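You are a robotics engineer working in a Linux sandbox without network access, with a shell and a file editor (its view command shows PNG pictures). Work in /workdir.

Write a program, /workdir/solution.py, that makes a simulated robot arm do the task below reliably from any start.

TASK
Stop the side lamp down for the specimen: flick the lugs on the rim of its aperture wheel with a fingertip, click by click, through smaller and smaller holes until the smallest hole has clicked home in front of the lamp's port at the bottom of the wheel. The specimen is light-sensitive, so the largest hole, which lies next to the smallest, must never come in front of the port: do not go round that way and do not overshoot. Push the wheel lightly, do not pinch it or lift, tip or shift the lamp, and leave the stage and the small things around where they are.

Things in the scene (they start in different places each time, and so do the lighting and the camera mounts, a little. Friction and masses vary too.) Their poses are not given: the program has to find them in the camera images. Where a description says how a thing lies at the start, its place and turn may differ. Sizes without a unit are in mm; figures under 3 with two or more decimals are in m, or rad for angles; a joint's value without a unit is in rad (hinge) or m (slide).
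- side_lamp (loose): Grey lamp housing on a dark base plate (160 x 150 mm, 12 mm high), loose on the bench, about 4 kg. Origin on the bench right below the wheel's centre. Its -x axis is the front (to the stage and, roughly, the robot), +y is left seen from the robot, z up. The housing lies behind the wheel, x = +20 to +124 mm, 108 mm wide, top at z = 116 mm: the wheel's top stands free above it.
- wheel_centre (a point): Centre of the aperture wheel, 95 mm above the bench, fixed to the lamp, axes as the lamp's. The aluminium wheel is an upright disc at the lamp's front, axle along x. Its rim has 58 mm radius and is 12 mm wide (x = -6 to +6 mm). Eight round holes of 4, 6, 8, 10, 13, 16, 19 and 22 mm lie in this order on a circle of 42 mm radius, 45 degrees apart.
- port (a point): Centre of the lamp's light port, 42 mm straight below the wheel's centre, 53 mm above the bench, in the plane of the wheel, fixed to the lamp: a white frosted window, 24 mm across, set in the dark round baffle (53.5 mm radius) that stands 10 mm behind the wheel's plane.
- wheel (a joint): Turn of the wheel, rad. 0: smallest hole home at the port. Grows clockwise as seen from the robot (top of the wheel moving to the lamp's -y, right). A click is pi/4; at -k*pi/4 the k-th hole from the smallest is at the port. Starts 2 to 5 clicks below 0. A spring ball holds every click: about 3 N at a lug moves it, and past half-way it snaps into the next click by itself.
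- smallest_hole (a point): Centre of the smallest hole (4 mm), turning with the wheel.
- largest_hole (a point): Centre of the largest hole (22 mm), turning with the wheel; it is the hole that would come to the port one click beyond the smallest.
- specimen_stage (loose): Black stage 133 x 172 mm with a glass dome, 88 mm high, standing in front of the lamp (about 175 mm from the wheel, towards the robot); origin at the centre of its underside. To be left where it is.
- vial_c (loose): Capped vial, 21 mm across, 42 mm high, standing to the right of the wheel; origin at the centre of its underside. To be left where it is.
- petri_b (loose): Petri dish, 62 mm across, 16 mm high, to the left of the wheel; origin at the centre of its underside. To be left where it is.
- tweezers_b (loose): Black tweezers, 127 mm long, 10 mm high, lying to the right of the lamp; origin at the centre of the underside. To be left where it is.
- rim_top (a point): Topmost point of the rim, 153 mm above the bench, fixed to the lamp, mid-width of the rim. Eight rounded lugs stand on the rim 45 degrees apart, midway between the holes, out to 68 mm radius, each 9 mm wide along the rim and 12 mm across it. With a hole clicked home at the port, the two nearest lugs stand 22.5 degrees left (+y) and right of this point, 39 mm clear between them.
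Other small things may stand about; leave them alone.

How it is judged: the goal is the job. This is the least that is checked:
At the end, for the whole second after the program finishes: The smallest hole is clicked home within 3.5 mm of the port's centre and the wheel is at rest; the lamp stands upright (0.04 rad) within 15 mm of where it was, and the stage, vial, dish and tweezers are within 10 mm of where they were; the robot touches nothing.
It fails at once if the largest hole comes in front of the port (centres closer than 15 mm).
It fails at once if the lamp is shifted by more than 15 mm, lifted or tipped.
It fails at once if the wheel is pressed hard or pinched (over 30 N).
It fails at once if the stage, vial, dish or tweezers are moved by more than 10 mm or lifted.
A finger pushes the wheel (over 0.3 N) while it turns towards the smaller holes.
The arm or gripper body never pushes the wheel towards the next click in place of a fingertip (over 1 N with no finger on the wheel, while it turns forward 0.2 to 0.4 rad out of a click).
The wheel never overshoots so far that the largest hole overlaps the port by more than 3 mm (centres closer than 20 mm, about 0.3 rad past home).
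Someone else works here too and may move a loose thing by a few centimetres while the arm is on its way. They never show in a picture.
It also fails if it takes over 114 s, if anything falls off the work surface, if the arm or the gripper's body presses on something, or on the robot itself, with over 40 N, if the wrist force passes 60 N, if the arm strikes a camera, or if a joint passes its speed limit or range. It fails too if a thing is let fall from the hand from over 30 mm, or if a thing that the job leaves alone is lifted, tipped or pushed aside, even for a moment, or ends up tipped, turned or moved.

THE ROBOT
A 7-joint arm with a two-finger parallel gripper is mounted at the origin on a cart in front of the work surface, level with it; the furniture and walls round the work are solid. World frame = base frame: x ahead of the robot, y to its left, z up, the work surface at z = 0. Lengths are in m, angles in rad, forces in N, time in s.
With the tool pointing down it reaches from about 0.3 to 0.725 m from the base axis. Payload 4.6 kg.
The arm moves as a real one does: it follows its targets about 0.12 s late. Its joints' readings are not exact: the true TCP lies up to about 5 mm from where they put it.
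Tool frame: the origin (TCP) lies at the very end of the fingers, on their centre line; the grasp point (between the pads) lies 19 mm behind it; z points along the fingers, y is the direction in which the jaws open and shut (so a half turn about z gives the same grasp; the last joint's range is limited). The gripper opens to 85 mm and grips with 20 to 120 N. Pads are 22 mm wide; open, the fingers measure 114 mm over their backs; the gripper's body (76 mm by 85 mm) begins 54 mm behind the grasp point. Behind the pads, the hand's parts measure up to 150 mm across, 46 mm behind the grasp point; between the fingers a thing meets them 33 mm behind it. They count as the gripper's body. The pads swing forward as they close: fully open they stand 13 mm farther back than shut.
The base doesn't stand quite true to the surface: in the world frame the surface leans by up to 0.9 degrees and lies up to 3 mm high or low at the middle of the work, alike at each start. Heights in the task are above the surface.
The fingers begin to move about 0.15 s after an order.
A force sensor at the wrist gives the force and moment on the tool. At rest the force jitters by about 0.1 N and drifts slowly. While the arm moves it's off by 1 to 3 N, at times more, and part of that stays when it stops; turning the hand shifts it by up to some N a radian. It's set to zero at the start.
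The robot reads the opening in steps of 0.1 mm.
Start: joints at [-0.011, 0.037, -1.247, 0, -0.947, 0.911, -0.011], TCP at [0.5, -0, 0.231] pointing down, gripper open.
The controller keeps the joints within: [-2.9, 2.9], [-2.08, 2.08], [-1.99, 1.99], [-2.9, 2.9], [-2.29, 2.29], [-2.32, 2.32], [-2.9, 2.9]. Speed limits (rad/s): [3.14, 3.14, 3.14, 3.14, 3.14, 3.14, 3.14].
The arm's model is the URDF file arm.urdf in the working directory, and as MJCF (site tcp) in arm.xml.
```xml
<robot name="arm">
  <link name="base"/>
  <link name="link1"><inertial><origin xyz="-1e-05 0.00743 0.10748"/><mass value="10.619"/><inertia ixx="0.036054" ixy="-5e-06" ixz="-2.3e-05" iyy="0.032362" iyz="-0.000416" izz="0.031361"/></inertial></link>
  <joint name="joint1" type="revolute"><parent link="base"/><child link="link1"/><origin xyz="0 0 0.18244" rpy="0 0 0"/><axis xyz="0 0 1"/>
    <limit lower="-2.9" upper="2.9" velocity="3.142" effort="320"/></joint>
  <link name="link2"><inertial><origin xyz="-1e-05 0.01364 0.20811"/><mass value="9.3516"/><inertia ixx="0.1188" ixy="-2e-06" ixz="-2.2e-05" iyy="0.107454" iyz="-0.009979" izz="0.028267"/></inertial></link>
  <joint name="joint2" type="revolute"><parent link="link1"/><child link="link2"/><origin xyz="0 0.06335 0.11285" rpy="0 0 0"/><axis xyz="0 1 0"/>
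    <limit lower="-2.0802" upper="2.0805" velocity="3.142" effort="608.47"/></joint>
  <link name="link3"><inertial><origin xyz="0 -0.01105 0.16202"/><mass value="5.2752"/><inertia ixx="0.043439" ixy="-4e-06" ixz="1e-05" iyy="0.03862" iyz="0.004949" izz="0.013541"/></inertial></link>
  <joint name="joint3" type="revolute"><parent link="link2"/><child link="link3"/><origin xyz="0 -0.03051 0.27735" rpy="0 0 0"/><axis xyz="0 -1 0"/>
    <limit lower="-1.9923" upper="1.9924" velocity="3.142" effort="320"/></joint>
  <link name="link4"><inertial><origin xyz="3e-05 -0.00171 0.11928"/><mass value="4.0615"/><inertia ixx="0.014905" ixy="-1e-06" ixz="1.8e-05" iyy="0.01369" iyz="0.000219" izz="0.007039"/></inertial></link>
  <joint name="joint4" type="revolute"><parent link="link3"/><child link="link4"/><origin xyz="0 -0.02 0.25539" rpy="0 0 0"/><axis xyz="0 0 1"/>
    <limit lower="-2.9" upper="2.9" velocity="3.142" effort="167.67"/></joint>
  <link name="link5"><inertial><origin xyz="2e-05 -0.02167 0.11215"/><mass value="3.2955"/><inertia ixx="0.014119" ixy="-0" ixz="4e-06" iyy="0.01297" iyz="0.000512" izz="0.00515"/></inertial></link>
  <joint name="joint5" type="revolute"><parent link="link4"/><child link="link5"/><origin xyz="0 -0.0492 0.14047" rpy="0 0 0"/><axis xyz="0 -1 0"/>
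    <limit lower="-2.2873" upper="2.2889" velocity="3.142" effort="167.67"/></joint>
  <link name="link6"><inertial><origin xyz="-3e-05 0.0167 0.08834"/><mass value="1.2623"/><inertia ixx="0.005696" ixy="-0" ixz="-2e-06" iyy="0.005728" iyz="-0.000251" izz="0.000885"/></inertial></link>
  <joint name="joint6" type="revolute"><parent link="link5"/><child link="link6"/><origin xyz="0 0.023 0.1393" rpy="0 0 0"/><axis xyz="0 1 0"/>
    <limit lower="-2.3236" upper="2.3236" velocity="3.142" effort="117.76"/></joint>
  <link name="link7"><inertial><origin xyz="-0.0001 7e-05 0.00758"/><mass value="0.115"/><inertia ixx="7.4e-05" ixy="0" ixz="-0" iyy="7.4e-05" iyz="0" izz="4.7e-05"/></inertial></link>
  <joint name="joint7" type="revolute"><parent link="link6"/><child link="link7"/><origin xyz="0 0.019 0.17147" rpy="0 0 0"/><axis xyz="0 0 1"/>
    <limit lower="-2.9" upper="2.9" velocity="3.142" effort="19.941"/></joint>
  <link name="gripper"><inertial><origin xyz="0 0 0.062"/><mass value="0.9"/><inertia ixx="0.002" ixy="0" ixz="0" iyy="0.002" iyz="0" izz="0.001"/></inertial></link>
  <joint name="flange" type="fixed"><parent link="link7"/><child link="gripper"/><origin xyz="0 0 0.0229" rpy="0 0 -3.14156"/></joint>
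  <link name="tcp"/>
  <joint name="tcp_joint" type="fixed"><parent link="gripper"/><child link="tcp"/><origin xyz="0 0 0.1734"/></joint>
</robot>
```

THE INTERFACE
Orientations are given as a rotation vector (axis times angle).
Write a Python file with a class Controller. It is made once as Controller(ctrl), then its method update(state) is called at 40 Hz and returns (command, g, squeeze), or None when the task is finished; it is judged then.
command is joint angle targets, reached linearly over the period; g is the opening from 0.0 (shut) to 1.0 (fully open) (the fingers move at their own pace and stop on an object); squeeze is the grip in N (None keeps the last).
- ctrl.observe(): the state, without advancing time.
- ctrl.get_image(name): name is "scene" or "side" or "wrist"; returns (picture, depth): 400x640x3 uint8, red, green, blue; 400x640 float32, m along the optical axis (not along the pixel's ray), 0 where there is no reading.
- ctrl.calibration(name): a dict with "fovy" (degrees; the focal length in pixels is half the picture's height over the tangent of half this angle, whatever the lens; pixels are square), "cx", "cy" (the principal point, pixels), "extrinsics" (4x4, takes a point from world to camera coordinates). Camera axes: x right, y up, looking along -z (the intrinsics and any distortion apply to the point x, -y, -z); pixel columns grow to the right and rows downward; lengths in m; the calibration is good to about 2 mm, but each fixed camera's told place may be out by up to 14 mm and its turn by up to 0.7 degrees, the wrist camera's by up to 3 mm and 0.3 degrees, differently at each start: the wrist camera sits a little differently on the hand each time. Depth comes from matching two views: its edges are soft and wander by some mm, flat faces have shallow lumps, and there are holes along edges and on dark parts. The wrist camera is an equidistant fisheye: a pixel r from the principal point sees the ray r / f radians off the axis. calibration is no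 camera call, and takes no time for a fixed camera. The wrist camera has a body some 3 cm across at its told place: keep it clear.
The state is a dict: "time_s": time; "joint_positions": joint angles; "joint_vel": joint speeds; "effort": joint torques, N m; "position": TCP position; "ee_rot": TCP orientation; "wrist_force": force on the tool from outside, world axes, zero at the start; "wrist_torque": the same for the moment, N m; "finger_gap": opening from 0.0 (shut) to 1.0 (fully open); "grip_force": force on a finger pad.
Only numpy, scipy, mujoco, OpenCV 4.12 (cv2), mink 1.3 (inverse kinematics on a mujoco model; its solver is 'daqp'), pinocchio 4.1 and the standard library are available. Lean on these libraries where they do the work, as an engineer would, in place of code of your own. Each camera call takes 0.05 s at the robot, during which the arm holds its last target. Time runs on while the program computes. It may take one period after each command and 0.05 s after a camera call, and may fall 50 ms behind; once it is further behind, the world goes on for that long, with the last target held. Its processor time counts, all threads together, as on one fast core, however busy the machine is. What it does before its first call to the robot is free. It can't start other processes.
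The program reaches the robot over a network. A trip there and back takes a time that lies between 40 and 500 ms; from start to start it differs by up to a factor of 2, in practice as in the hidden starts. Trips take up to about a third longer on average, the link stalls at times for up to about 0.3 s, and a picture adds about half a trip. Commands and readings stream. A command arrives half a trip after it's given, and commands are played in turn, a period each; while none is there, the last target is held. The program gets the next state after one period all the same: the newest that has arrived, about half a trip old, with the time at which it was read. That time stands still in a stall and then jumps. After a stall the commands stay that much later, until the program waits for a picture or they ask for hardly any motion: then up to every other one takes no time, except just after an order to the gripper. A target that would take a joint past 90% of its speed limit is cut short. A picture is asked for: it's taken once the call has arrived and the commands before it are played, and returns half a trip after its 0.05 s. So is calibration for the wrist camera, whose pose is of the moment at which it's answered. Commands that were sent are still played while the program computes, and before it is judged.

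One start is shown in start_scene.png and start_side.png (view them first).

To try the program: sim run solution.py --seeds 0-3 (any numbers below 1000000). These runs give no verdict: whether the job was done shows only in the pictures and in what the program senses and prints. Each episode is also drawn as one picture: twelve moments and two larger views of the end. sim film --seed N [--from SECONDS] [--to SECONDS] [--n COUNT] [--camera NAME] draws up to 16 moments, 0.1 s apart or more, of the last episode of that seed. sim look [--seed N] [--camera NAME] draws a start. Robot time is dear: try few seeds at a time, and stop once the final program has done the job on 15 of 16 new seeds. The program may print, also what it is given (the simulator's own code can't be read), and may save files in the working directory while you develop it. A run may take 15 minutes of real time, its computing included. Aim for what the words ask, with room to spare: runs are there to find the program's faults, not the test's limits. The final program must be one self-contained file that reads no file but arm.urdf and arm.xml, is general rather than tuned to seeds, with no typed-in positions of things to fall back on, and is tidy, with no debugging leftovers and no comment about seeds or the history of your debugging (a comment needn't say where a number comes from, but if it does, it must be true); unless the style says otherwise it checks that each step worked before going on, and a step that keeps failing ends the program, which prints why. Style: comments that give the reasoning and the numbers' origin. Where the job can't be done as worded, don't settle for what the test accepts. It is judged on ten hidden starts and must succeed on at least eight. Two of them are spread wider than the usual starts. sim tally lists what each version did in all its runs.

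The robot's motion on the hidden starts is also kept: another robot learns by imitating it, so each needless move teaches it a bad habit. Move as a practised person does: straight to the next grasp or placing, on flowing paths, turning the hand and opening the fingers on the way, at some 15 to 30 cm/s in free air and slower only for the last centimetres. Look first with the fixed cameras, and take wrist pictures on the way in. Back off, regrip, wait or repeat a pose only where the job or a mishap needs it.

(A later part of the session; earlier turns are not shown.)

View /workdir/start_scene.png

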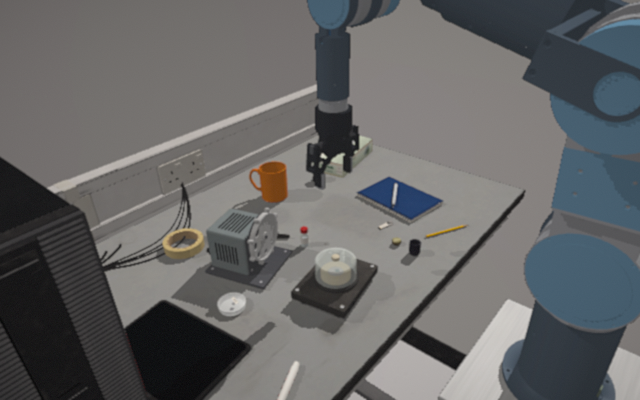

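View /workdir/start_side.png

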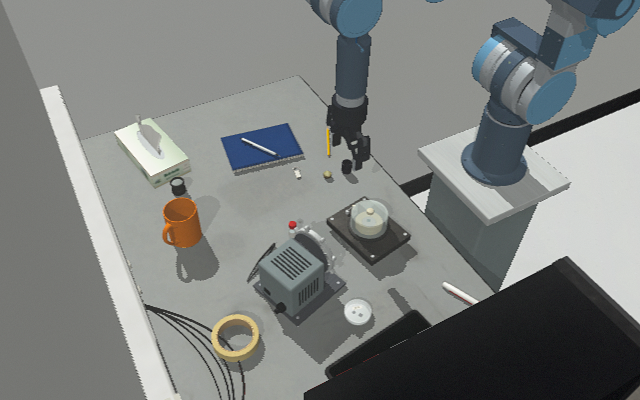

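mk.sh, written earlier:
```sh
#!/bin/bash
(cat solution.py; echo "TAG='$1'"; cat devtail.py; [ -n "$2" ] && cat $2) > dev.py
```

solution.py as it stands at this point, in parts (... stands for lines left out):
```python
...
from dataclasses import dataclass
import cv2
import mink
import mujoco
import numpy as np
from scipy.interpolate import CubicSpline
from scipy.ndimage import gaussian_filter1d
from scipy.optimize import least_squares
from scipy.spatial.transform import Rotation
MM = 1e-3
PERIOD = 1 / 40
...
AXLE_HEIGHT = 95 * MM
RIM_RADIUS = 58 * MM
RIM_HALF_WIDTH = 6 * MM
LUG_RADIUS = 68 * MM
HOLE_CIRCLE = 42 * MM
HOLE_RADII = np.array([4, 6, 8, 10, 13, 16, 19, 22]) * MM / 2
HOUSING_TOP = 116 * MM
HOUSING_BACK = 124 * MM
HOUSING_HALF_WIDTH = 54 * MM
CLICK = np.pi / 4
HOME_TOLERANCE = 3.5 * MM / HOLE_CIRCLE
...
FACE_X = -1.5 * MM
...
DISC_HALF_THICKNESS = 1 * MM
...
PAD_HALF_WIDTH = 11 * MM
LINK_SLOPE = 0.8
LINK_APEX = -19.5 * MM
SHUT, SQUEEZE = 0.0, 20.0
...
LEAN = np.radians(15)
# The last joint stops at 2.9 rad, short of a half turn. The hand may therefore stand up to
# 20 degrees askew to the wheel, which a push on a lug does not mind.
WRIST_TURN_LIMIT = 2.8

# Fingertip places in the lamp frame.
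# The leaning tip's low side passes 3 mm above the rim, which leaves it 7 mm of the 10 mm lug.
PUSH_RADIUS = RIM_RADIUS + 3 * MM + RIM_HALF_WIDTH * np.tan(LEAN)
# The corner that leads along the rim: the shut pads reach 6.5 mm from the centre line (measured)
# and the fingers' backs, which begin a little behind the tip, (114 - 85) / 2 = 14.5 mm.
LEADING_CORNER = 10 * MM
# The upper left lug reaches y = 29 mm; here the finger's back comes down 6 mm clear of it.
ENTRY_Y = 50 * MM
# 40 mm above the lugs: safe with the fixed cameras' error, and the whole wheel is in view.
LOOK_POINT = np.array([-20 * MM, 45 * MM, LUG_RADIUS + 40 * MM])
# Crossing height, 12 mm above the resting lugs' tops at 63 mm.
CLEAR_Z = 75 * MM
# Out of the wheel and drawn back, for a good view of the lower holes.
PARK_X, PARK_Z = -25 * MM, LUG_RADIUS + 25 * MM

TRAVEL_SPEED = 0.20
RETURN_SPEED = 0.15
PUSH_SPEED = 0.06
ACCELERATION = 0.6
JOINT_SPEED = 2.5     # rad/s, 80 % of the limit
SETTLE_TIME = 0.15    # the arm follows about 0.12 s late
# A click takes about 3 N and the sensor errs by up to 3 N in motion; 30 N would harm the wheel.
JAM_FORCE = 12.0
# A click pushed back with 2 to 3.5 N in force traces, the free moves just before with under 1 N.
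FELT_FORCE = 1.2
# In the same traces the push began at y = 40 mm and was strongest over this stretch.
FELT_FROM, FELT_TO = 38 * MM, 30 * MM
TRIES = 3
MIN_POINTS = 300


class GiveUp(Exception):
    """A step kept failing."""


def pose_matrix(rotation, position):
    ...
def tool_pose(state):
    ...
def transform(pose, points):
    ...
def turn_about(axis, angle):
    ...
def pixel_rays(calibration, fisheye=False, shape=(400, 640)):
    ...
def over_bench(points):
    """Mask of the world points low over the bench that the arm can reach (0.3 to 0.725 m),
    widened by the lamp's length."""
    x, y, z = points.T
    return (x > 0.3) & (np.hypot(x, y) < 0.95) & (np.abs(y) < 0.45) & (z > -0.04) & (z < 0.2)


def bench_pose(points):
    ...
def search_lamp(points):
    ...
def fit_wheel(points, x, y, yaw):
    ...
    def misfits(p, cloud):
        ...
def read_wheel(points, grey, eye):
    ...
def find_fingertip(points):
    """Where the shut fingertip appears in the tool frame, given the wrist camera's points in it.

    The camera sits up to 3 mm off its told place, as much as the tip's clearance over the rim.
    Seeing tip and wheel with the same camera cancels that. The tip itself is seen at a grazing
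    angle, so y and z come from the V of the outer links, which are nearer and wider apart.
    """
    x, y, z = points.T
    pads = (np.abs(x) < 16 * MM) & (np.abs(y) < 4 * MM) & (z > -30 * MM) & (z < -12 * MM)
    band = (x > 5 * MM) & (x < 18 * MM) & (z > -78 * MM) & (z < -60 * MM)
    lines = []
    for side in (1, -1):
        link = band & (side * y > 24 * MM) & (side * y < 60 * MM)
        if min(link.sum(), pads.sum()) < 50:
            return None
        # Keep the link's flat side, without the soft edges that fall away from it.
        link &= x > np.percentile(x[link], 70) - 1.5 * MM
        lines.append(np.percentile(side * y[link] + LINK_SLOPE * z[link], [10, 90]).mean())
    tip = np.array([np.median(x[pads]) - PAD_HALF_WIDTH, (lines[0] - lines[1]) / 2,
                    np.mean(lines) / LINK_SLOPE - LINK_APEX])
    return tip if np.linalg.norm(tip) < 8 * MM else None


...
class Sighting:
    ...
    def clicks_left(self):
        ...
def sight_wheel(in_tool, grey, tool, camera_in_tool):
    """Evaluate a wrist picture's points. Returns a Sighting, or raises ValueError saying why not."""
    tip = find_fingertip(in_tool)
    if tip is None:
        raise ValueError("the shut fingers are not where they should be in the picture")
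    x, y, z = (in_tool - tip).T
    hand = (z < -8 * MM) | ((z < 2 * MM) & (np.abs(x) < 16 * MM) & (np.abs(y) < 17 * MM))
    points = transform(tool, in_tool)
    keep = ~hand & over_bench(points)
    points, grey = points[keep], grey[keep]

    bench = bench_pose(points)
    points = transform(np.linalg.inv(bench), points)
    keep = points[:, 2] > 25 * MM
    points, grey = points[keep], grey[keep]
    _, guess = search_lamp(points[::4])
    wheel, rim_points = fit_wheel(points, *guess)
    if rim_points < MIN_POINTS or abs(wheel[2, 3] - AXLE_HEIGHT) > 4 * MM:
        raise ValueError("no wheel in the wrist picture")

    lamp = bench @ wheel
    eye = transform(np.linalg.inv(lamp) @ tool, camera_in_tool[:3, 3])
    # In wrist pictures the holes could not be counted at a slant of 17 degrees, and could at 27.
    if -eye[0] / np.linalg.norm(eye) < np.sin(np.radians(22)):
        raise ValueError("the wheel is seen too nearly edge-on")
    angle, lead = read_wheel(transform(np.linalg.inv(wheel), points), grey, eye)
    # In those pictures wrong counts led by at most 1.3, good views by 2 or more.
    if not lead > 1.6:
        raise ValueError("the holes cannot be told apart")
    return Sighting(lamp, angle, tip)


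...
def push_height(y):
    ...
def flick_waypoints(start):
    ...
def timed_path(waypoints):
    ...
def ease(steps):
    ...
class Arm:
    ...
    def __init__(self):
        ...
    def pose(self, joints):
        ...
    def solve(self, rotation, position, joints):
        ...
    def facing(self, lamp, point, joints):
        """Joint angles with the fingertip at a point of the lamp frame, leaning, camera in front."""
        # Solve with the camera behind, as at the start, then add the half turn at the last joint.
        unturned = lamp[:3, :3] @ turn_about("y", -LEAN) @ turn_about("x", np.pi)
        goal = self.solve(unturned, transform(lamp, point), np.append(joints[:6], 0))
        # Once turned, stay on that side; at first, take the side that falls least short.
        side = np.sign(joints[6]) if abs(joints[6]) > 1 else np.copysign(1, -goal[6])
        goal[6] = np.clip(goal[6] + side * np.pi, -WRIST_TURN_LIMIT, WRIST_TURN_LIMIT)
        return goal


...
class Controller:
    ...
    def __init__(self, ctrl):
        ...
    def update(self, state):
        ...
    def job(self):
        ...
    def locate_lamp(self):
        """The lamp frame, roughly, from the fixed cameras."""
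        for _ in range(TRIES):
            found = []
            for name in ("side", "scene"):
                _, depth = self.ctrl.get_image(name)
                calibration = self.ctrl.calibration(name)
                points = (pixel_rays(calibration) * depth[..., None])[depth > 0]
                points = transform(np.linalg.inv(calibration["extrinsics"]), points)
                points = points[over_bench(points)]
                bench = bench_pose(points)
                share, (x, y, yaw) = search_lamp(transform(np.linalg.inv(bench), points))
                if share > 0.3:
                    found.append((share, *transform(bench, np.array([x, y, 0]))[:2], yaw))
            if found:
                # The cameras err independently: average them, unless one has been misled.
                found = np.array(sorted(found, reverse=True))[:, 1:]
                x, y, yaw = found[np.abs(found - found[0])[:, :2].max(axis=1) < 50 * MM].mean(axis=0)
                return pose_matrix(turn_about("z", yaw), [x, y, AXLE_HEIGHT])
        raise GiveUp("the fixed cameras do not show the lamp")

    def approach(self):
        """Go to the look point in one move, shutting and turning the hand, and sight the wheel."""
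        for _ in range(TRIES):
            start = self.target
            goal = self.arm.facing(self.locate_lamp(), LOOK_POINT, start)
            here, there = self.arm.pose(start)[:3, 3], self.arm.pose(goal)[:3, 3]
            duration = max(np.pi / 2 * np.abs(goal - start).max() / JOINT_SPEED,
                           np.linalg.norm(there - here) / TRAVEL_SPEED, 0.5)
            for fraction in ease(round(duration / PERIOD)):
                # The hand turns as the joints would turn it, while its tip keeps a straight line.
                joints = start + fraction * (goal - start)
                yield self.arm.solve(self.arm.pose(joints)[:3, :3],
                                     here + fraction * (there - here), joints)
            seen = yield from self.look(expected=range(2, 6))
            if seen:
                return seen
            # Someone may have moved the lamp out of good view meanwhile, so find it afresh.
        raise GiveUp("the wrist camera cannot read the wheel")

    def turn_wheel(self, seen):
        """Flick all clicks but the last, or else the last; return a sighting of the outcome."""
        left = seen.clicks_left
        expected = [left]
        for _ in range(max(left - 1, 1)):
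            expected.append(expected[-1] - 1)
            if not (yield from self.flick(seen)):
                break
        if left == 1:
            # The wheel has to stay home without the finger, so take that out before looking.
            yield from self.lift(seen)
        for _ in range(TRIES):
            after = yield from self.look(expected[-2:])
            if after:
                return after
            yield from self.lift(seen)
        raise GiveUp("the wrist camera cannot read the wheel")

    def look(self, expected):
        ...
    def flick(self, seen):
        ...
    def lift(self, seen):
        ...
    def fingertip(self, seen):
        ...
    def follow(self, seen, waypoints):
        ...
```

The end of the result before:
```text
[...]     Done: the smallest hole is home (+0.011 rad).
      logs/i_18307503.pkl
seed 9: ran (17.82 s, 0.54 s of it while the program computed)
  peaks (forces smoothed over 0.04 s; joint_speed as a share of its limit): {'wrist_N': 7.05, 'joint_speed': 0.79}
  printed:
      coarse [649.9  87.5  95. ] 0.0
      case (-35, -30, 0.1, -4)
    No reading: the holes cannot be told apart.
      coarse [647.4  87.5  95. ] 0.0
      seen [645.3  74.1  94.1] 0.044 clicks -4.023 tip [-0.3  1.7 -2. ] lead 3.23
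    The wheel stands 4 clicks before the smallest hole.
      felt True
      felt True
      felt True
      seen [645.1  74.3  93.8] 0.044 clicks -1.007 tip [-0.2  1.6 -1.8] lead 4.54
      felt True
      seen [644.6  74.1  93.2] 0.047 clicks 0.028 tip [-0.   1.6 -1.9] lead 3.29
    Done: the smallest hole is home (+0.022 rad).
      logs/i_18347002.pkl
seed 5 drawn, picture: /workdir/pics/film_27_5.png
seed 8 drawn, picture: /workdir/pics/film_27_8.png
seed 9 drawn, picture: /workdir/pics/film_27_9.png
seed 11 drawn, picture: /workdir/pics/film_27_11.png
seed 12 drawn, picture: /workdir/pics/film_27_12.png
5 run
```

```bash
cd /workdir; python3 - <<'E'
import pickle,glob,numpy as np
for f in sorted(glob.glob('logs/b_*')):
    L=pickle.load(open(f,'rb')); T=np.array([s['time_s'] for s,q in L['steps']]); g=np.array([s['finger_gap'] for s,q in L['steps']])
    v=np.array([abs(s['joint_vel'][6]) for s,q in L['steps']]); t0=T[np.argmax(v>.05)]
    print('steps to look',L['seen'][0][0],'gap<.002 after',round(T[np.argmax(g<.002)]-t0,2),'first wrist pic state',round(L['pics'][2][2]['time_s']-t0,2))
E
python3 - <<'E'
s=open('/workdir/solution.py').read()
def rep(a,b):
    global s
    assert s.count(a)==1,a
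    s=s.replace(a,b)
rep('''        left = seen.clicks_left
        expected = [left]
        for _ in range(max(left - 1, 1)):
            expected.append(expected[-1] - 1)
            if not (yield from self.flick(seen)):
                break
        if left == 1:
''','''        left = seen.clicks_left
        for _ in range(max(left - 1, 1)):
            felt = yield from self.flick(seen)
            left -= 1
            if not felt:
                break
        expected = [left] if felt else [left, left + 1]
        if left == 0:
''')
rep("self.look(expected[-2:])","self.look(expected)")
rep("and could at 27.","and could at 26.")
rep("# A click pushed back with 2 to 3.5 N in force traces, the free moves just before with under 1 N.","# In force traces a click pushed back with 2 to 3.5 N; free moves scattered by about 1 N.")
rep('''# The corner that leads along the rim: the shut pads reach 6.5 mm from the centre line (measured)
# and the fingers' backs, which begin a little behind the tip, (114 - 85) / 2 = 14.5 mm.''','''# The corner that leads along the rim, taken between the shut pads' 6.5 mm from the centre line
# (measured) and the (114 - 85) / 2 = 14.5 mm of the fingers' backs, which begin behind the tip.''')
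rep('''TRAVEL_SPEED = 0.20
RETURN_SPEED = 0.15
PUSH_SPEED = 0.06
ACCELERATION = 0.6
''','''TRAVEL_SPEED = 0.20   # m/s, within the 15 to 30 cm/s asked for in free air
RETURN_SPEED = 0.15   # the low end of that, for the short hop between clicks
PUSH_SPEED = 0.06     # slow enough to lead the wheel rather than fling it
ACCELERATION = 0.6    # m/s^2; at this the arm was measured to keep within about 1 mm of the path
''')
rep("MIN_POINTS = 300\n","# Good wrist pictures gave 700 to 1500 points on the rim alone; far fewer means it is hidden.\nMIN_POINTS = 300\n")
rep('''    """Mask of the world points low over the bench that the arm can reach (0.3 to 0.725 m),
    widened by the lamp's length."""''','''    """Mask of the world points low over the bench in front of the arm.

    That is its reach of 0.3 to 0.725 m, with room for a lamp that stands beyond its wheel.
    """''')
rep('''                if share > 0.3:
''','''                # These cameras were found to see half to three quarters of the outline.
                if share > 0.3:
''')
rep('''    return tip if np.linalg''','''    # Much farther off than the camera can sit, the fingers are not shut or not what was measured.
    return tip if np.linalg''')
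rep('''    x, y, z = (in_tool - tip).T
''','''    # Leave out the hand: everything well behind the tip, and the 22 by 29 mm fingers up to it.
    x, y, z = (in_tool - tip).T
''')
rep('''    keep = points[:, 2] > 25 * MM
''','''    keep = points[:, 2] > 25 * MM    # above the bench and the lamp's base plate
''')
rep('''    if rim_points < MIN_POINTS or''','''    # The axle's height was free in the fit, so it is an independent check on what was found.
    if rim_points < MIN_POINTS or''')
rep("            seen = yield from self.look(expected=range(2, 6))\n","            seen = yield from self.look(expected=range(2, 6))    # it starts 2 to 5 clicks off\n")
open('/workdir/solution.py','w').write(s)
E
awk 'length>100{print FILENAME": "FNR": "length}' solution.py
```

```text
steps to look 72 gap<.002 after 0.65 first wrist pic state 1.94
steps to look 75 gap<.002 after 0.64 first wrist pic state 1.98
steps to look 76 gap<.002 after 0.65 first wrist pic state 2.07
steps to look 63 gap<.002 after 0.65 first wrist pic state 1.71
steps to look 61 gap<.002 after 0.65 first wrist pic state 1.72
steps to look 76 gap<.002 after 0.68 first wrist pic state 2.05
steps to look 73 gap<.002 after 0.68 first wrist pic state 1.92
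steps to look 66 gap<.002 after 0.68 first wrist pic state 1.84
solution.py: 293: 101
solution.py: 396: 101
solution.py: 468: 101
```

```bash
cd /workdir; python3 - <<'E'
s=open('/workdir/solution.py').read()
def rep(a,b):
    global s
    assert s.count(a)==1,a
    s=s.replace(a,b)
rep('''"""Evaluate a wrist picture's points. Returns a Sighting, or raises ValueError saying why not."""''','''"""Make a Sighting from a wrist picture's points, or raise ValueError saying why not."""''')
rep('''"""Joint angles with the fingertip at a point of the lamp frame, leaning, camera in front."""''','''"""Joint angles with the tip at a point of the lamp frame, leaning, camera in front."""''')
rep('''                x, y, yaw = found[np.abs(found - found[0])[:, :2].max(axis=1) < 50 * MM].mean(axis=0)
''','''                agree = np.abs(found - found[0])[:, :2].max(axis=1) < 50 * MM
                x, y, yaw = found[agree].mean(axis=0)
''')
open('/workdir/solution.py','w').write(s)
E
cat solution.py
cat > inject2.py <<'E'
_B2=Controller
class Controller(_B2):
    nf=0
    def flick(s,seen):
        global JAM_FORCE
        s.nf+=1; JAM_FORCE=2.0 if s.nf==1 else 12.
        r=yield from super().flick(seen); print('  felt',r); return r
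E
./mk.sh j inject2.py; sim run dev.py --seeds 6
```

```text
"""Stop the side lamp down to its smallest hole, one click per flick of a fingertip.

The fixed cameras find the lamp to a couple of centimetres. On the way there the hand shuts,
leans and turns round, so that the wrist camera looks at the wheel's face. A wrist picture then
gives the wheel's pose and, from the pattern of holes, the clicks left.

For a click the shut fingertip acts like a gear tooth: it drops into the gap left of the upper
left lug and follows the rim to the top. That carries the lug past half-way and leaves the
fingertip between two lugs, where it keeps the wheel from running on. Each click is checked by
feel, as a push at the wrist. The last one cannot be taken back, so the holes are read again
before it, and once more after it.

Lamp frame: origin at the wheel's centre, x along the axle into the lamp, y left, z up.
"""
from dataclasses import dataclass

import cv2
import mink
import mujoco
import numpy as np
from scipy.interpolate import CubicSpline
from scipy.ndimage import gaussian_filter1d
from scipy.optimize import least_squares
from scipy.spatial.transform import Rotation

MM = 1e-3
PERIOD = 1 / 40

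# The lamp, from the task's description.
AXLE_HEIGHT = 95 * MM
RIM_RADIUS = 58 * MM
RIM_HALF_WIDTH = 6 * MM
LUG_RADIUS = 68 * MM
HOLE_CIRCLE = 42 * MM
HOLE_RADII = np.array([4, 6, 8, 10, 13, 16, 19, 22]) * MM / 2
HOUSING_TOP = 116 * MM
HOUSING_BACK = 124 * MM
HOUSING_HALF_WIDTH = 54 * MM
CLICK = np.pi / 4
HOME_TOLERANCE = 3.5 * MM / HOLE_CIRCLE
# Measured in wrist depth pictures: the face with the holes lies 4.5 mm behind the rim's front.
FACE_X = -1.5 * MM
# The disc's thickness that best explained the holes' look in slanting wrist pictures.
DISC_HALF_THICKNESS = 1 * MM

# The shut hand in the tool frame. The pads' width is given; the rest was measured in wrist depth
# pictures: the two outer links form a V whose centre lines are |y| = LINK_SLOPE * (LINK_APEX - z).
PAD_HALF_WIDTH = 11 * MM
LINK_SLOPE = 0.8
LINK_APEX = -19.5 * MM
SHUT, SQUEEZE = 0.0, 20.0

# Leaning the hand 15 degrees lets its camera see the wheel's face at about 30 degrees, enough to
# read the holes, and costs only 12 mm * tan(15 deg) = 3 mm of grip on the lug's far end.
LEAN = np.radians(15)
# The last joint stops at 2.9 rad, short of a half turn. The hand may therefore stand up to
# 20 degrees askew to the wheel, which a push on a lug does not mind.
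WRIST_TURN_LIMIT = 2.8

# Fingertip places in the lamp frame.
# The leaning tip's low side passes 3 mm above the rim, which leaves it 7 mm of the 10 mm lug.
PUSH_RADIUS = RIM_RADIUS + 3 * MM + RIM_HALF_WIDTH * np.tan(LEAN)
# The corner that leads along the rim, taken between the shut pads' 6.5 mm from the centre line
# (measured) and the (114 - 85) / 2 = 14.5 mm of the fingers' backs, which begin behind the tip.
LEADING_CORNER = 10 * MM
# The upper left lug reaches y = 29 mm; here the finger's back comes down 6 mm clear of it.
ENTRY_Y = 50 * MM
# 40 mm above the lugs: safe with the fixed cameras' error, and the whole wheel is in view.
LOOK_POINT = np.array([-20 * MM, 45 * MM, LUG_RADIUS + 40 * MM])
# Crossing height, 12 mm above the resting lugs' tops at 63 mm.
CLEAR_Z = 75 * MM
# Out of the wheel and drawn back, for a good view of the lower holes.
PARK_X, PARK_Z = -25 * MM, LUG_RADIUS + 25 * MM

TRAVEL_SPEED = 0.20   # m/s, within the 15 to 30 cm/s asked for in free air
RETURN_SPEED = 0.15   # the low end of that, for the short hop between clicks
PUSH_SPEED = 0.06     # slow enough to lead the wheel rather than fling it
ACCELERATION = 0.6    # m/s^2; at this the arm was measured to keep within about 1 mm of the path
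JOINT_SPEED = 2.5     # rad/s, 80 % of the limit
SETTLE_TIME = 0.15    # the arm follows about 0.12 s late
# A click takes about 3 N and the sensor errs by up to 3 N in motion; 30 N would harm the wheel.
JAM_FORCE = 12.0
# In force traces a click pushed back with 2 to 3.5 N; free moves scattered by about 1 N.
FELT_FORCE = 1.2
# In the same traces the push began at y = 40 mm and was strongest over this stretch.
FELT_FROM, FELT_TO = 38 * MM, 30 * MM
TRIES = 3
# Good wrist pictures gave 700 to 1500 points on the rim alone; far fewer means it is hidden.
MIN_POINTS = 300


class GiveUp(Exception):
    """A step kept failing."""


def pose_matrix(rotation, position):
    pose = np.eye(4)
    pose[:3, :3], pose[:3, 3] = rotation, position
    return pose


def tool_pose(state):
    return pose_matrix(Rotation.from_rotvec(state["ee_rot"]).as_matrix(), state["position"])


def transform(pose, points):
    return points @ pose[:3, :3].T + pose[:3, 3]


def turn_about(axis, angle):
    return Rotation.from_euler(axis, angle).as_matrix()


# ---------------------------------------------------------------------------------- perception

def pixel_rays(calibration, fisheye=False, shape=(400, 640)):
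    """Each pixel's ray in camera axes, scaled so that ray * depth is the point it sees."""
    focal = shape[0] / 2 / np.tan(np.radians(calibration["fovy"]) / 2)
    u, v = np.meshgrid((np.arange(shape[1]) - calibration["cx"]) / focal,
                       (np.arange(shape[0]) - calibration["cy"]) / focal)
    if fisheye:
        off_axis = np.maximum(np.hypot(u, v), 1e-9)
        stretch = np.tan(off_axis) / off_axis
        u, v = u * stretch, v * stretch
    return np.stack([u, -v, -np.ones_like(u)], axis=-1)


def over_bench(points):
    """Mask of the world points low over the bench in front of the arm.

    That is its reach of 0.3 to 0.725 m, with room for a lamp that stands beyond its wheel.
    """
    x, y, z = points.T
    return (x > 0.3) & (np.hypot(x, y) < 0.95) & (np.abs(y) < 0.45) & (z > -0.04) & (z < 0.2)


def bench_pose(points):
    """The pose that takes the plane z = 0 to the bench as this camera sees it.

    Measuring heights from this plane removes the bench's lean and the camera's error in height.
    """
    points = points[::15]
    terms = np.c_[points[:, :2], np.ones(len(points))]
    height = points[:, 2]
    for band in np.array([30, 12, 6, 4]) * MM:
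        near = np.abs(height) < band
        plane = np.linalg.lstsq(terms[near], points[near, 2], rcond=None)[0]
        height = points[:, 2] - terms @ plane
    lean = Rotation.from_rotvec([plane[1], -plane[0], 0]).as_matrix()
    return pose_matrix(lean, [0, 0, plane[2]])


def search_lamp(points):
    """Match the lamp's outline from above against levelled points, to 5 mm and 5 degrees.

    The outline is a flat housing top with the wheel as a ridge along its front, and nothing as
    high close by. Returns the share of the outline found and (x, y, yaw) of the wheel's centre.
    """
    cell, reach = 5 * MM, 31
    x, y = np.mgrid[-reach:reach + 1, -reach:reach + 1] * cell
    surround = -0.5 * ((x > -30 * MM) & (np.abs(y) < 80 * MM))
    top = (x > -RIM_HALF_WIDTH) & (x < HOUSING_BACK) & (np.abs(y) < HOUSING_HALF_WIDTH)
    ridge = (np.abs(x) < 11 * MM) & (np.abs(y) < 52 * MM)
    # The ridge is small but alone tells front from back, so its cells count threefold.
    kernels = [np.where(top, 1.0, surround)[reach - 6:, 15:-15].astype(np.float32),
               np.where(ridge, 3.0, surround)[reach - 6:, 15:-15].astype(np.float32)]
    anchor = (reach - 15, 6)
    height = points[:, 2]
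    layers = [points[np.abs(height - HOUSING_TOP) < 10 * MM],
              points[(height > HOUSING_TOP + 14 * MM) & (height < AXLE_HEIGHT + 75 * MM)]]
    if min(map(len, layers)) == 0:
        return 0.0, np.zeros(3)

    best = (0.0, np.zeros(3))
    full = sum(kernel[kernel > 0].sum() for kernel in kernels)
    for yaw in np.radians(np.arange(-75, 76, 5)):
        turn = turn_about("z", yaw)[:2, :2]
        cells = [np.round(layer[:, :2] @ turn / cell).astype(int) for layer in layers]
        low = np.vstack(cells).min(axis=0)
        size = np.vstack(cells).max(axis=0) - low + 1
        score = 0
        for filled, kernel in zip(cells, kernels):
            grid = np.zeros(size, np.float32)
            grid[tuple((filled - low).T)] = 1
            score = score + cv2.filter2D(grid, -1, kernel, anchor=anchor,
                                         borderType=cv2.BORDER_CONSTANT)
        if score.max() / full > best[0]:
            peak = np.array(np.unravel_index(score.argmax(), score.shape))
            best = (score.max() / full, np.append(turn @ (peak + low) * cell, yaw))
    return best


def fit_wheel(points, x, y, yaw):
    """Refine the lamp frame on levelled points. Returns its pose and the count of rim points.

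    The face fixes x and yaw, the rim fixes y and z. The model is a cylinder without a back, so
    the face cannot settle on the wrong side; the robust loss ignores lugs, hub and holes.
    """
    def misfits(p, cloud):
        local = (cloud - p[[0, 1, 3]]) @ turn_about("z", p[2])
        return FACE_X - local[:, 0], np.hypot(local[:, 1], local[:, 2]) - RIM_RADIUS

    p = np.array([x, y, yaw, AXLE_HEIGHT])
    # The height is freed only in the last, narrow pass: in a wide one the lugs would pull it up.
    for scale, free in ((3 * MM, 3), (1.2 * MM, 3), (0.5 * MM, 4)):
        before_face, outside_rim = misfits(p, points)
        near = points[(np.abs(before_face) < 3 * scale + 3 * MM) & (outside_rim < 3 * scale)
                      & (points[:, 2] > AXLE_HEIGHT - HOLE_CIRCLE)][::2]
        if len(near) < MIN_POINTS:
            return np.eye(4), 0
        p[:free] = least_squares(lambda v: np.maximum(*misfits(np.r_[v, p[free:]], near)), p[:free],
                                 loss="cauchy", f_scale=scale, x_scale="jac", ftol=1e-4).x
    before_face, outside_rim = misfits(p, points)
    on_rim = (np.abs(outside_rim) < 1 * MM) & (np.abs(before_face) < 5 * MM)
    return pose_matrix(turn_about("z", p[2]), p[[0, 1, 3]]), on_rim.sum()


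def read_wheel(points, grey, eye):
    """The wheel's angle from points in the lamp frame, their brightness and the camera's place.

    The lugs give the angle within a click and the holes tell which click it is. Returns the
    angle and how many times worse the next best click fits.
    """
    x, y, z = points.T
    radius = np.hypot(y, z)
    # Only the upper lugs are seen from both sides, so only they are unbiased.
    lugs = ((np.abs(x) < RIM_HALF_WIDTH) & (radius > RIM_RADIUS + 4 * MM)
            & (radius < LUG_RADIUS + 1 * MM) & (z > 40 * MM))
    # At rest the lugs stand half a click from the top, hence the minus sign.
    phase = np.angle(-np.exp(8j * np.arctan2(-y[lugs], z[lugs])).sum()) / 8

    # Where each ray crosses the front and the back of the disc, as y + iz. Rays that end well
    # before the face have met the rim's lip and say nothing about the holes.
    slope = (y - eye[1] + 1j * (z - eye[2])) / np.maximum(x - eye[0], 1 * MM)
    front, back = (eye[1] + 1j * eye[2] + slope * (plane - eye[0])
                   for plane in (-DISC_HALF_THICKNESS, DISC_HALF_THICKNESS))
    ring = (np.abs(np.abs(front) - HOLE_CIRCLE) < HOLE_RADII.max()) & (x > FACE_X - 2 * MM)
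    if lugs.sum() < 30 or ring.sum() < MIN_POINTS:
        return 0.0, 0.0
    # A ray that gets through a hole ends on the baffle, deeper and darker than the face.
    deep = np.clip((x[ring] - FACE_X) / (8 * MM), 0, 1)
    dark = np.clip(2 * (1 - grey[ring] / np.median(grey[ring])), 0, 1)

    angles = phase - CLICK * np.arange(8)
    unexplained = []
    for angle in angles:
        # Hole k is at the bottom when the angle is -k clicks; turning on, the bottom moves to +y.
        centres = -1j * HOLE_CIRCLE * np.exp(1j * (angle + CLICK * np.arange(8)))
        offset = np.maximum(np.abs(front[ring, None] - centres), np.abs(back[ring, None] - centres))
        through = np.clip((HOLE_RADII - offset).max(axis=1) / (3 * MM) + 0.5, 0, 1)  # soft edges
        unexplained.append(1 - np.corrcoef(through, deep + dark)[0, 1])
    best, second = np.argsort(unexplained)[:2]
    return angles[best], unexplained[second] / unexplained[best]


def find_fingertip(points):
    """Where the shut fingertip appears in the tool frame, given the wrist camera's points in it.

    The camera sits up to 3 mm off its told place, as much as the tip's clearance over the rim.
    Seeing tip and wheel with the same camera cancels that. The tip itself is seen at a grazing
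    angle, so y and z come from the V of the outer links, which are nearer and wider apart.
    """
    x, y, z = points.T
    pads = (np.abs(x) < 16 * MM) & (np.abs(y) < 4 * MM) & (z > -30 * MM) & (z < -12 * MM)
    band = (x > 5 * MM) & (x < 18 * MM) & (z > -78 * MM) & (z < -60 * MM)
    lines = []
    for side in (1, -1):
        link = band & (side * y > 24 * MM) & (side * y < 60 * MM)
        if min(link.sum(), pads.sum()) < 50:
            return None
        # Keep the link's flat side, without the soft edges that fall away from it.
        link &= x > np.percentile(x[link], 70) - 1.5 * MM
        lines.append(np.percentile(side * y[link] + LINK_SLOPE * z[link], [10, 90]).mean())
    tip = np.array([np.median(x[pads]) - PAD_HALF_WIDTH, (lines[0] - lines[1]) / 2,
                    np.mean(lines) / LINK_SLOPE - LINK_APEX])
    # Much farther off than the camera can sit, the fingers are not shut or not what was measured.
    return tip if np.linalg.norm(tip) < 8 * MM else None


@dataclass
class Sighting:
    """What one wrist picture shows."""
    lamp: np.ndarray    # pose of the lamp frame in the world
    angle: float        # the wheel's turn, 0 with the smallest hole home
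    tip: np.ndarray     # the fingertip in the tool frame

    @property
    def clicks_left(self):
        return round(-self.angle / CLICK)


def sight_wheel(in_tool, grey, tool, camera_in_tool):
    """Make a Sighting from a wrist picture's points, or raise ValueError saying why not."""
    tip = find_fingertip(in_tool)
    if tip is None:
        raise ValueError("the shut fingers are not where they should be in the picture")
    # Leave out the hand: everything well behind the tip, and the 22 by 29 mm fingers up to it.
    x, y, z = (in_tool - tip).T
    hand = (z < -8 * MM) | ((z < 2 * MM) & (np.abs(x) < 16 * MM) & (np.abs(y) < 17 * MM))
    points = transform(tool, in_tool)
    keep = ~hand & over_bench(points)
    points, grey = points[keep], grey[keep]

    bench = bench_pose(points)
    points = transform(np.linalg.inv(bench), points)
    keep = points[:, 2] > 25 * MM    # above the bench and the lamp's base plate
    points, grey = points[keep], grey[keep]
    _, guess = search_lamp(points[::4])
    wheel, rim_points = fit_wheel(points, *guess)
    # The axle's height was free in the fit, so it is an independent check on what was found.
    if rim_points < MIN_POINTS or abs(wheel[2, 3] - AXLE_HEIGHT) > 4 * MM:
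        raise ValueError("no wheel in the wrist picture")

    lamp = bench @ wheel
    eye = transform(np.linalg.inv(lamp) @ tool, camera_in_tool[:3, 3])
    # In wrist pictures the holes could not be counted at a slant of 17 degrees, and could at 26.
    if -eye[0] / np.linalg.norm(eye) < np.sin(np.radians(22)):
        raise ValueError("the wheel is seen too nearly edge-on")
    angle, lead = read_wheel(transform(np.linalg.inv(wheel), points), grey, eye)
    # In those pictures wrong counts led by at most 1.3, good views by 2 or more.
    if not lead > 1.6:
        raise ValueError("the holes cannot be told apart")
    return Sighting(lamp, angle, tip)


# -------------------------------------------------------------------------------------- motion

def push_height(y):
    """Height of the fingertip at y that keeps its leading corner PUSH_RADIUS from the axle."""
    return np.sqrt(PUSH_RADIUS ** 2 - max(y - LEADING_CORNER, 0) ** 2)


def flick_waypoints(start):
    """Rows of (x, y, z, speed) in the lamp frame for one click, from the fingertip's place."""
    rows = [[*start, RETURN_SPEED]]
    if start[2] < CLEAR_Z:
        # Still between the upper lugs: rise out of the gap and cross over the left one.
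        rows += [[0, 6 * MM, CLEAR_Z - 3 * MM, RETURN_SPEED],
                 [0, 24 * MM, CLEAR_Z, RETURN_SPEED],
                 [0, ENTRY_Y - 5 * MM, CLEAR_Z - 4 * MM, RETURN_SPEED]]
    else:
        rows += [[0, ENTRY_Y, CLEAR_Z - 3 * MM, RETURN_SPEED]]
    # Come down beside the lug and round into the arc along the rim.
    rows += [[0, ENTRY_Y + 1 * MM, 60 * MM, PUSH_SPEED],
             [0, ENTRY_Y - 2 * MM, push_height(ENTRY_Y - 6 * MM), PUSH_SPEED]]
    # Ending mid-gap takes the lug at least 10 degrees past half-way, and never past its click.
    rows += [[0, y, push_height(y), PUSH_SPEED] for y in np.array([40, 30, 20, 10, 0]) * MM]
    return np.array(rows)


def timed_path(waypoints):
    """One point per period along a spline through (x, y, z, speed) rows, from rest to rest."""
    knots = np.r_[0, np.cumsum(np.linalg.norm(np.diff(waypoints[:, :3], axis=0), axis=1))]
    spline = CubicSpline(knots, waypoints[:, :3], bc_type="natural")
    s = np.linspace(0, knots[-1], 300)
    # Slow down for bends, so that the lagging arm does not cut them.
    bend = np.maximum(np.linalg.norm(spline(s, 2), axis=1), 1e-6)
    squared = np.minimum(np.interp(s, knots, waypoints[:, 3]) ** 2, ACCELERATION / bend)
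    squared[[0, -1]] = 0
    speed = np.sqrt(np.min(squared + 2 * ACCELERATION * np.abs(s[:, None] - s), axis=1))
    times = np.r_[0, np.cumsum(2 * np.diff(s) / (speed[1:] + speed[:-1]))]
    # A little smoothing in time rounds off the steps in acceleration.
    ticks = np.arange(-PERIOD, times[-1] + 3 * PERIOD, PERIOD)
    return spline(gaussian_filter1d(np.interp(ticks, times, s), 1.0, mode="nearest"))


def ease(steps):
    """Fractions from 0 to 1 that start and end at rest; the peak rate is pi / 2 times the mean."""
    return (1 - np.cos(np.pi * np.arange(1, steps + 1) / steps)) / 2


class Arm:
    """Kinematics of the arm."""

    def __init__(self):
        self.config = mink.Configuration(mujoco.MjModel.from_xml_path("arm.xml"))
        self.task = mink.FrameTask("tcp", "site", position_cost=1.0, orientation_cost=0.5)
        self.limits = [mink.ConfigurationLimit(self.config.model)]

    def pose(self, joints):
        self.config.update(joints)
        return self.config.get_transform_frame_to_world("tcp", "site").as_matrix()

    def solve(self, rotation, position, joints):
        """The joint angles nearest to the given ones that put the tool at this pose."""
        self.config.update(joints)
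        self.task.set_target(mink.SE3.from_matrix(pose_matrix(rotation, position)))
        for _ in range(40):
            if np.linalg.norm(self.task.compute_error(self.config)) < 2e-5:
                return self.config.q
            step = mink.solve_ik(self.config, [self.task], 1.0, "daqp", 1e-4, limits=self.limits)
            self.config.integrate_inplace(step, 1.0)
        raise GiveUp("the wheel is out of the arm's reach")

    def facing(self, lamp, point, joints):
        """Joint angles with the tip at a point of the lamp frame, leaning, camera in front."""
        # Solve with the camera behind, as at the start, then add the half turn at the last joint.
        unturned = lamp[:3, :3] @ turn_about("y", -LEAN) @ turn_about("x", np.pi)
        goal = self.solve(unturned, transform(lamp, point), np.append(joints[:6], 0))
        # Once turned, stay on that side; at first, take the side that falls least short.
        side = np.sign(joints[6]) if abs(joints[6]) > 1 else np.copysign(1, -goal[6])
        goal[6] = np.clip(goal[6] + side * np.pi, -WRIST_TURN_LIMIT, WRIST_TURN_LIMIT)
        return goal


# ------------------------------------------------------------------------------------- the job

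class Controller:
    """The job is written as generators that yield one joint target per period."""

    def __init__(self, ctrl):
        self.arm = Arm()
        self.ctrl = ctrl
        self.state = ctrl.observe()
        self.target = np.array(self.state["joint_positions"])
        # The arm still rests, so this one call fixes the camera's told place on the hand.
        calibration = ctrl.calibration("wrist")
        self.camera_in_tool = np.linalg.inv(calibration["extrinsics"] @ tool_pose(self.state))
        self.wrist_rays = pixel_rays(calibration, fisheye=True)
        self.script = self.job()

    def update(self, state):
        self.state = state
        try:
            self.target = next(self.script)
        except StopIteration:
            return None
        except GiveUp as reason:
            print(f"Stopped: {reason}.")
            return None
        return self.target, SHUT, SQUEEZE

    def job(self):
        seen = yield from self.approach()
        print(f"The wheel stands {seen.clicks_left} clicks before the smallest hole.")
        misses = 0
        # Counts run from 0 to 7; 7 is the largest hole, one click past home.
        while 0 < seen.clicks_left < 7 and misses < TRIES:
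            before = seen.clicks_left
            seen = yield from self.turn_wheel(seen)
            misses = 0 if seen.clicks_left < before else misses + 1
        yield from self.lift(seen)
        if misses == TRIES:
            raise GiveUp(f"{TRIES} tries in a row did not turn the wheel")
        # With no click left another flick would bring the largest hole round, so none is tried.
        if abs(seen.angle) > HOME_TOLERANCE:
            raise GiveUp(f"the wheel rests at {seen.angle:+.2f} rad instead of home")
        print(f"Done: the smallest hole is home ({seen.angle:+.3f} rad).")

    def locate_lamp(self):
        """The lamp frame, roughly, from the fixed cameras."""
        for _ in range(TRIES):
            found = []
            for name in ("side", "scene"):
                _, depth = self.ctrl.get_image(name)
                calibration = self.ctrl.calibration(name)
                points = (pixel_rays(calibration) * depth[..., None])[depth > 0]
                points = transform(np.linalg.inv(calibration["extrinsics"]), points)
                points = points[over_bench(points)]
                bench = bench_pose(points)
                share, (x, y, yaw) = search_lamp(transform(np.linalg.inv(bench), points))
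                # These cameras were found to see half to three quarters of the outline.
                if share > 0.3:
                    found.append((share, *transform(bench, np.array([x, y, 0]))[:2], yaw))
            if found:
                # The cameras err independently: average them, unless one has been misled.
                found = np.array(sorted(found, reverse=True))[:, 1:]
                agree = np.abs(found - found[0])[:, :2].max(axis=1) < 50 * MM
                x, y, yaw = found[agree].mean(axis=0)
                return pose_matrix(turn_about("z", yaw), [x, y, AXLE_HEIGHT])
        raise GiveUp("the fixed cameras do not show the lamp")

    def approach(self):
        """Go to the look point in one move, shutting and turning the hand, and sight the wheel."""
        for _ in range(TRIES):
            start = self.target
            goal = self.arm.facing(self.locate_lamp(), LOOK_POINT, start)
            here, there = self.arm.pose(start)[:3, 3], self.arm.pose(goal)[:3, 3]
            duration = max(np.pi / 2 * np.abs(goal - start).max() / JOINT_SPEED,
                           np.linalg.norm(there - here) / TRAVEL_SPEED, 0.5)
            for fraction in ease(round(duration / PERIOD)):
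                # The hand turns as the joints would turn it, while its tip keeps a straight line.
                joints = start + fraction * (goal - start)
                yield self.arm.solve(self.arm.pose(joints)[:3, :3],
                                     here + fraction * (there - here), joints)
            seen = yield from self.look(expected=range(2, 6))    # it starts 2 to 5 clicks off
            if seen:
                return seen
            # Someone may have moved the lamp out of good view meanwhile, so find it afresh.
        raise GiveUp("the wrist camera cannot read the wheel")

    def turn_wheel(self, seen):
        """Flick all clicks but the last, or else the last; return a sighting of the outcome."""
        left = seen.clicks_left
        for _ in range(max(left - 1, 1)):
            felt = yield from self.flick(seen)
            left -= 1
            if not felt:
                break
        expected = [left] if felt else [left, left + 1]
        if left == 0:
            # The wheel has to stay home without the finger, so take that out before looking.
            yield from self.lift(seen)
        for _ in range(TRIES):
            after = yield from self.look(expected)
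            if after:
                return after
            yield from self.lift(seen)
        raise GiveUp("the wrist camera cannot read the wheel")

    def look(self, expected):
        """Sight the wheel from where the hand is; None if the picture does not show it well.

        A wrong count could bring the largest hole round, so a count that is not among the
        expected ones is believed only when another picture repeats it.
        """
        for _ in range(round(SETTLE_TIME / PERIOD)):
            yield self.target
        expected = set(expected)
        for _ in range(TRIES):
            picture, depth = self.ctrl.get_image("wrist")
            tool = tool_pose(self.ctrl.observe())
            valid = depth > 0
            points = transform(self.camera_in_tool, self.wrist_rays[valid] * depth[valid, None])
            grey = cv2.cvtColor(picture, cv2.COLOR_RGB2GRAY)[valid].astype(float)
            try:
                seen = sight_wheel(points, grey, tool, self.camera_in_tool)
            except ValueError as problem:
                print(f"No reading: {problem}.")
                return None
            if seen.clicks_left in expected:
                return seen
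            expected.add(seen.clicks_left)
        return None

    def flick(self, seen):
        """Carry one lug over the top. Returns whether the wrist felt the click's resistance."""
        path = self.follow(seen, flick_waypoints(self.fingertip(seen)))
        # Readings trail the commands by a network trip, so they are sorted by where the finger was
        # when they were taken, and the finger waits in the gap (1 s at most) for the ones needed.
        start_force = self.state["wrist_force"]
        free, pushing, answered = [], [], False
        patience = round(1.0 / PERIOD)
        while True:
            if np.linalg.norm(self.state["wrist_force"] - start_force) > JAM_FORCE:
                print("The fingertip met something hard and backs off.")
                yield from self.lift(seen)
                return False
            _, y, z = transform(np.linalg.inv(seen.lamp) @ tool_pose(self.state), seen.tip)
            leftward = self.state["wrist_force"] @ seen.lamp[:3, 1]
            if z > LUG_RADIUS:
                free.append(leftward)
            elif free and y < FELT_TO:
                answered = True
            elif free and y < FELT_FROM:
                pushing.append(leftward)
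            target = next(path, None)
            if target is None:
                patience -= 1
                if answered or patience < 0:
                    return bool(pushing) and np.median(pushing) - np.median(free) > FELT_FORCE
            yield self.target if target is None else target

    def lift(self, seen):
        """Raise the fingertip clear of the lugs, unless it is already."""
        x, y, z = self.fingertip(seen)
        if z < PARK_Z - 5 * MM:
            # Mostly upwards at first, so as not to drag along anything it touches.
            rows = [[x, y, z], [x + (PARK_X - x) / 4, y, (z + PARK_Z) / 2], [PARK_X, y, PARK_Z]]
            yield from self.follow(seen, np.c_[rows, np.full(3, RETURN_SPEED)])

    def fingertip(self, seen):
        """Where the present target puts the fingertip, in the lamp frame."""
        return transform(np.linalg.inv(seen.lamp) @ self.arm.pose(self.target), seen.tip)

    def follow(self, seen, waypoints):
        """Take the fingertip along (x, y, z, speed) waypoints of the lamp frame."""
        path = transform(seen.lamp, timed_path(waypoints))
        # Square the hand up to the wheel as now seen, within the first half of the way.
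        start = self.arm.pose(self.target)[:3, :3]
        goal = self.arm.pose(self.arm.facing(seen.lamp, waypoints[-1, :3], self.target))[:3, :3]
        turn = Rotation.from_matrix(start.T @ goal).as_rotvec()
        fractions = ease(len(path) // 2)
        for i, point in enumerate(path):
            fraction = fractions[min(i, len(fractions) - 1)]
            rotation = start @ Rotation.from_rotvec(fraction * turn).as_matrix()
            yield self.arm.solve(rotation, point - rotation @ seen.tip, self.target)
seed 6: ran (16.59 s, 0.4 s of it while the program computed)
  peaks (forces smoothed over 0.04 s; joint_speed as a share of its limit): {'wrist_N': 24.67, 'joint_speed': 0.79}
  printed:
      coarse [669.8  -1.7  95. ] -0.349
      seen [659.9 -15.9  96.3] -0.377 clicks -3.021 tip [-0.1  1.5 -3.4] lead 3.82
    The wheel stands 3 clicks before the smallest hole.
    The fingertip met something hard and backs off.
      felt False
      seen [658.7 -15.5  95.6] -0.379 clicks -2.474 tip [-0.1  1.6 -3.7] lead 6.51
    The fingertip met something hard and backs off.
      felt False
      seen [659.1 -19.5  95.8] -0.371 clicks -2.04 tip [-0.2  1.6 -3.6] lead 3.62
      felt True
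      seen [659.4 -19.2  95.6] -0.369 clicks -1.009 tip [-0.2  1.6 -3.5] lead 6.12
      felt True
      seen [658.8 -19.5  95. ] -0.372 clicks 0.011 tip [-0.1  1.5 -3.5] lead 2.98
    Done: the smallest hole is home (+0.008 rad).
      logs/j_18474375.pkl
seed 6 drawn, picture: /workdir/pics/film_28_6.png
1 run
```

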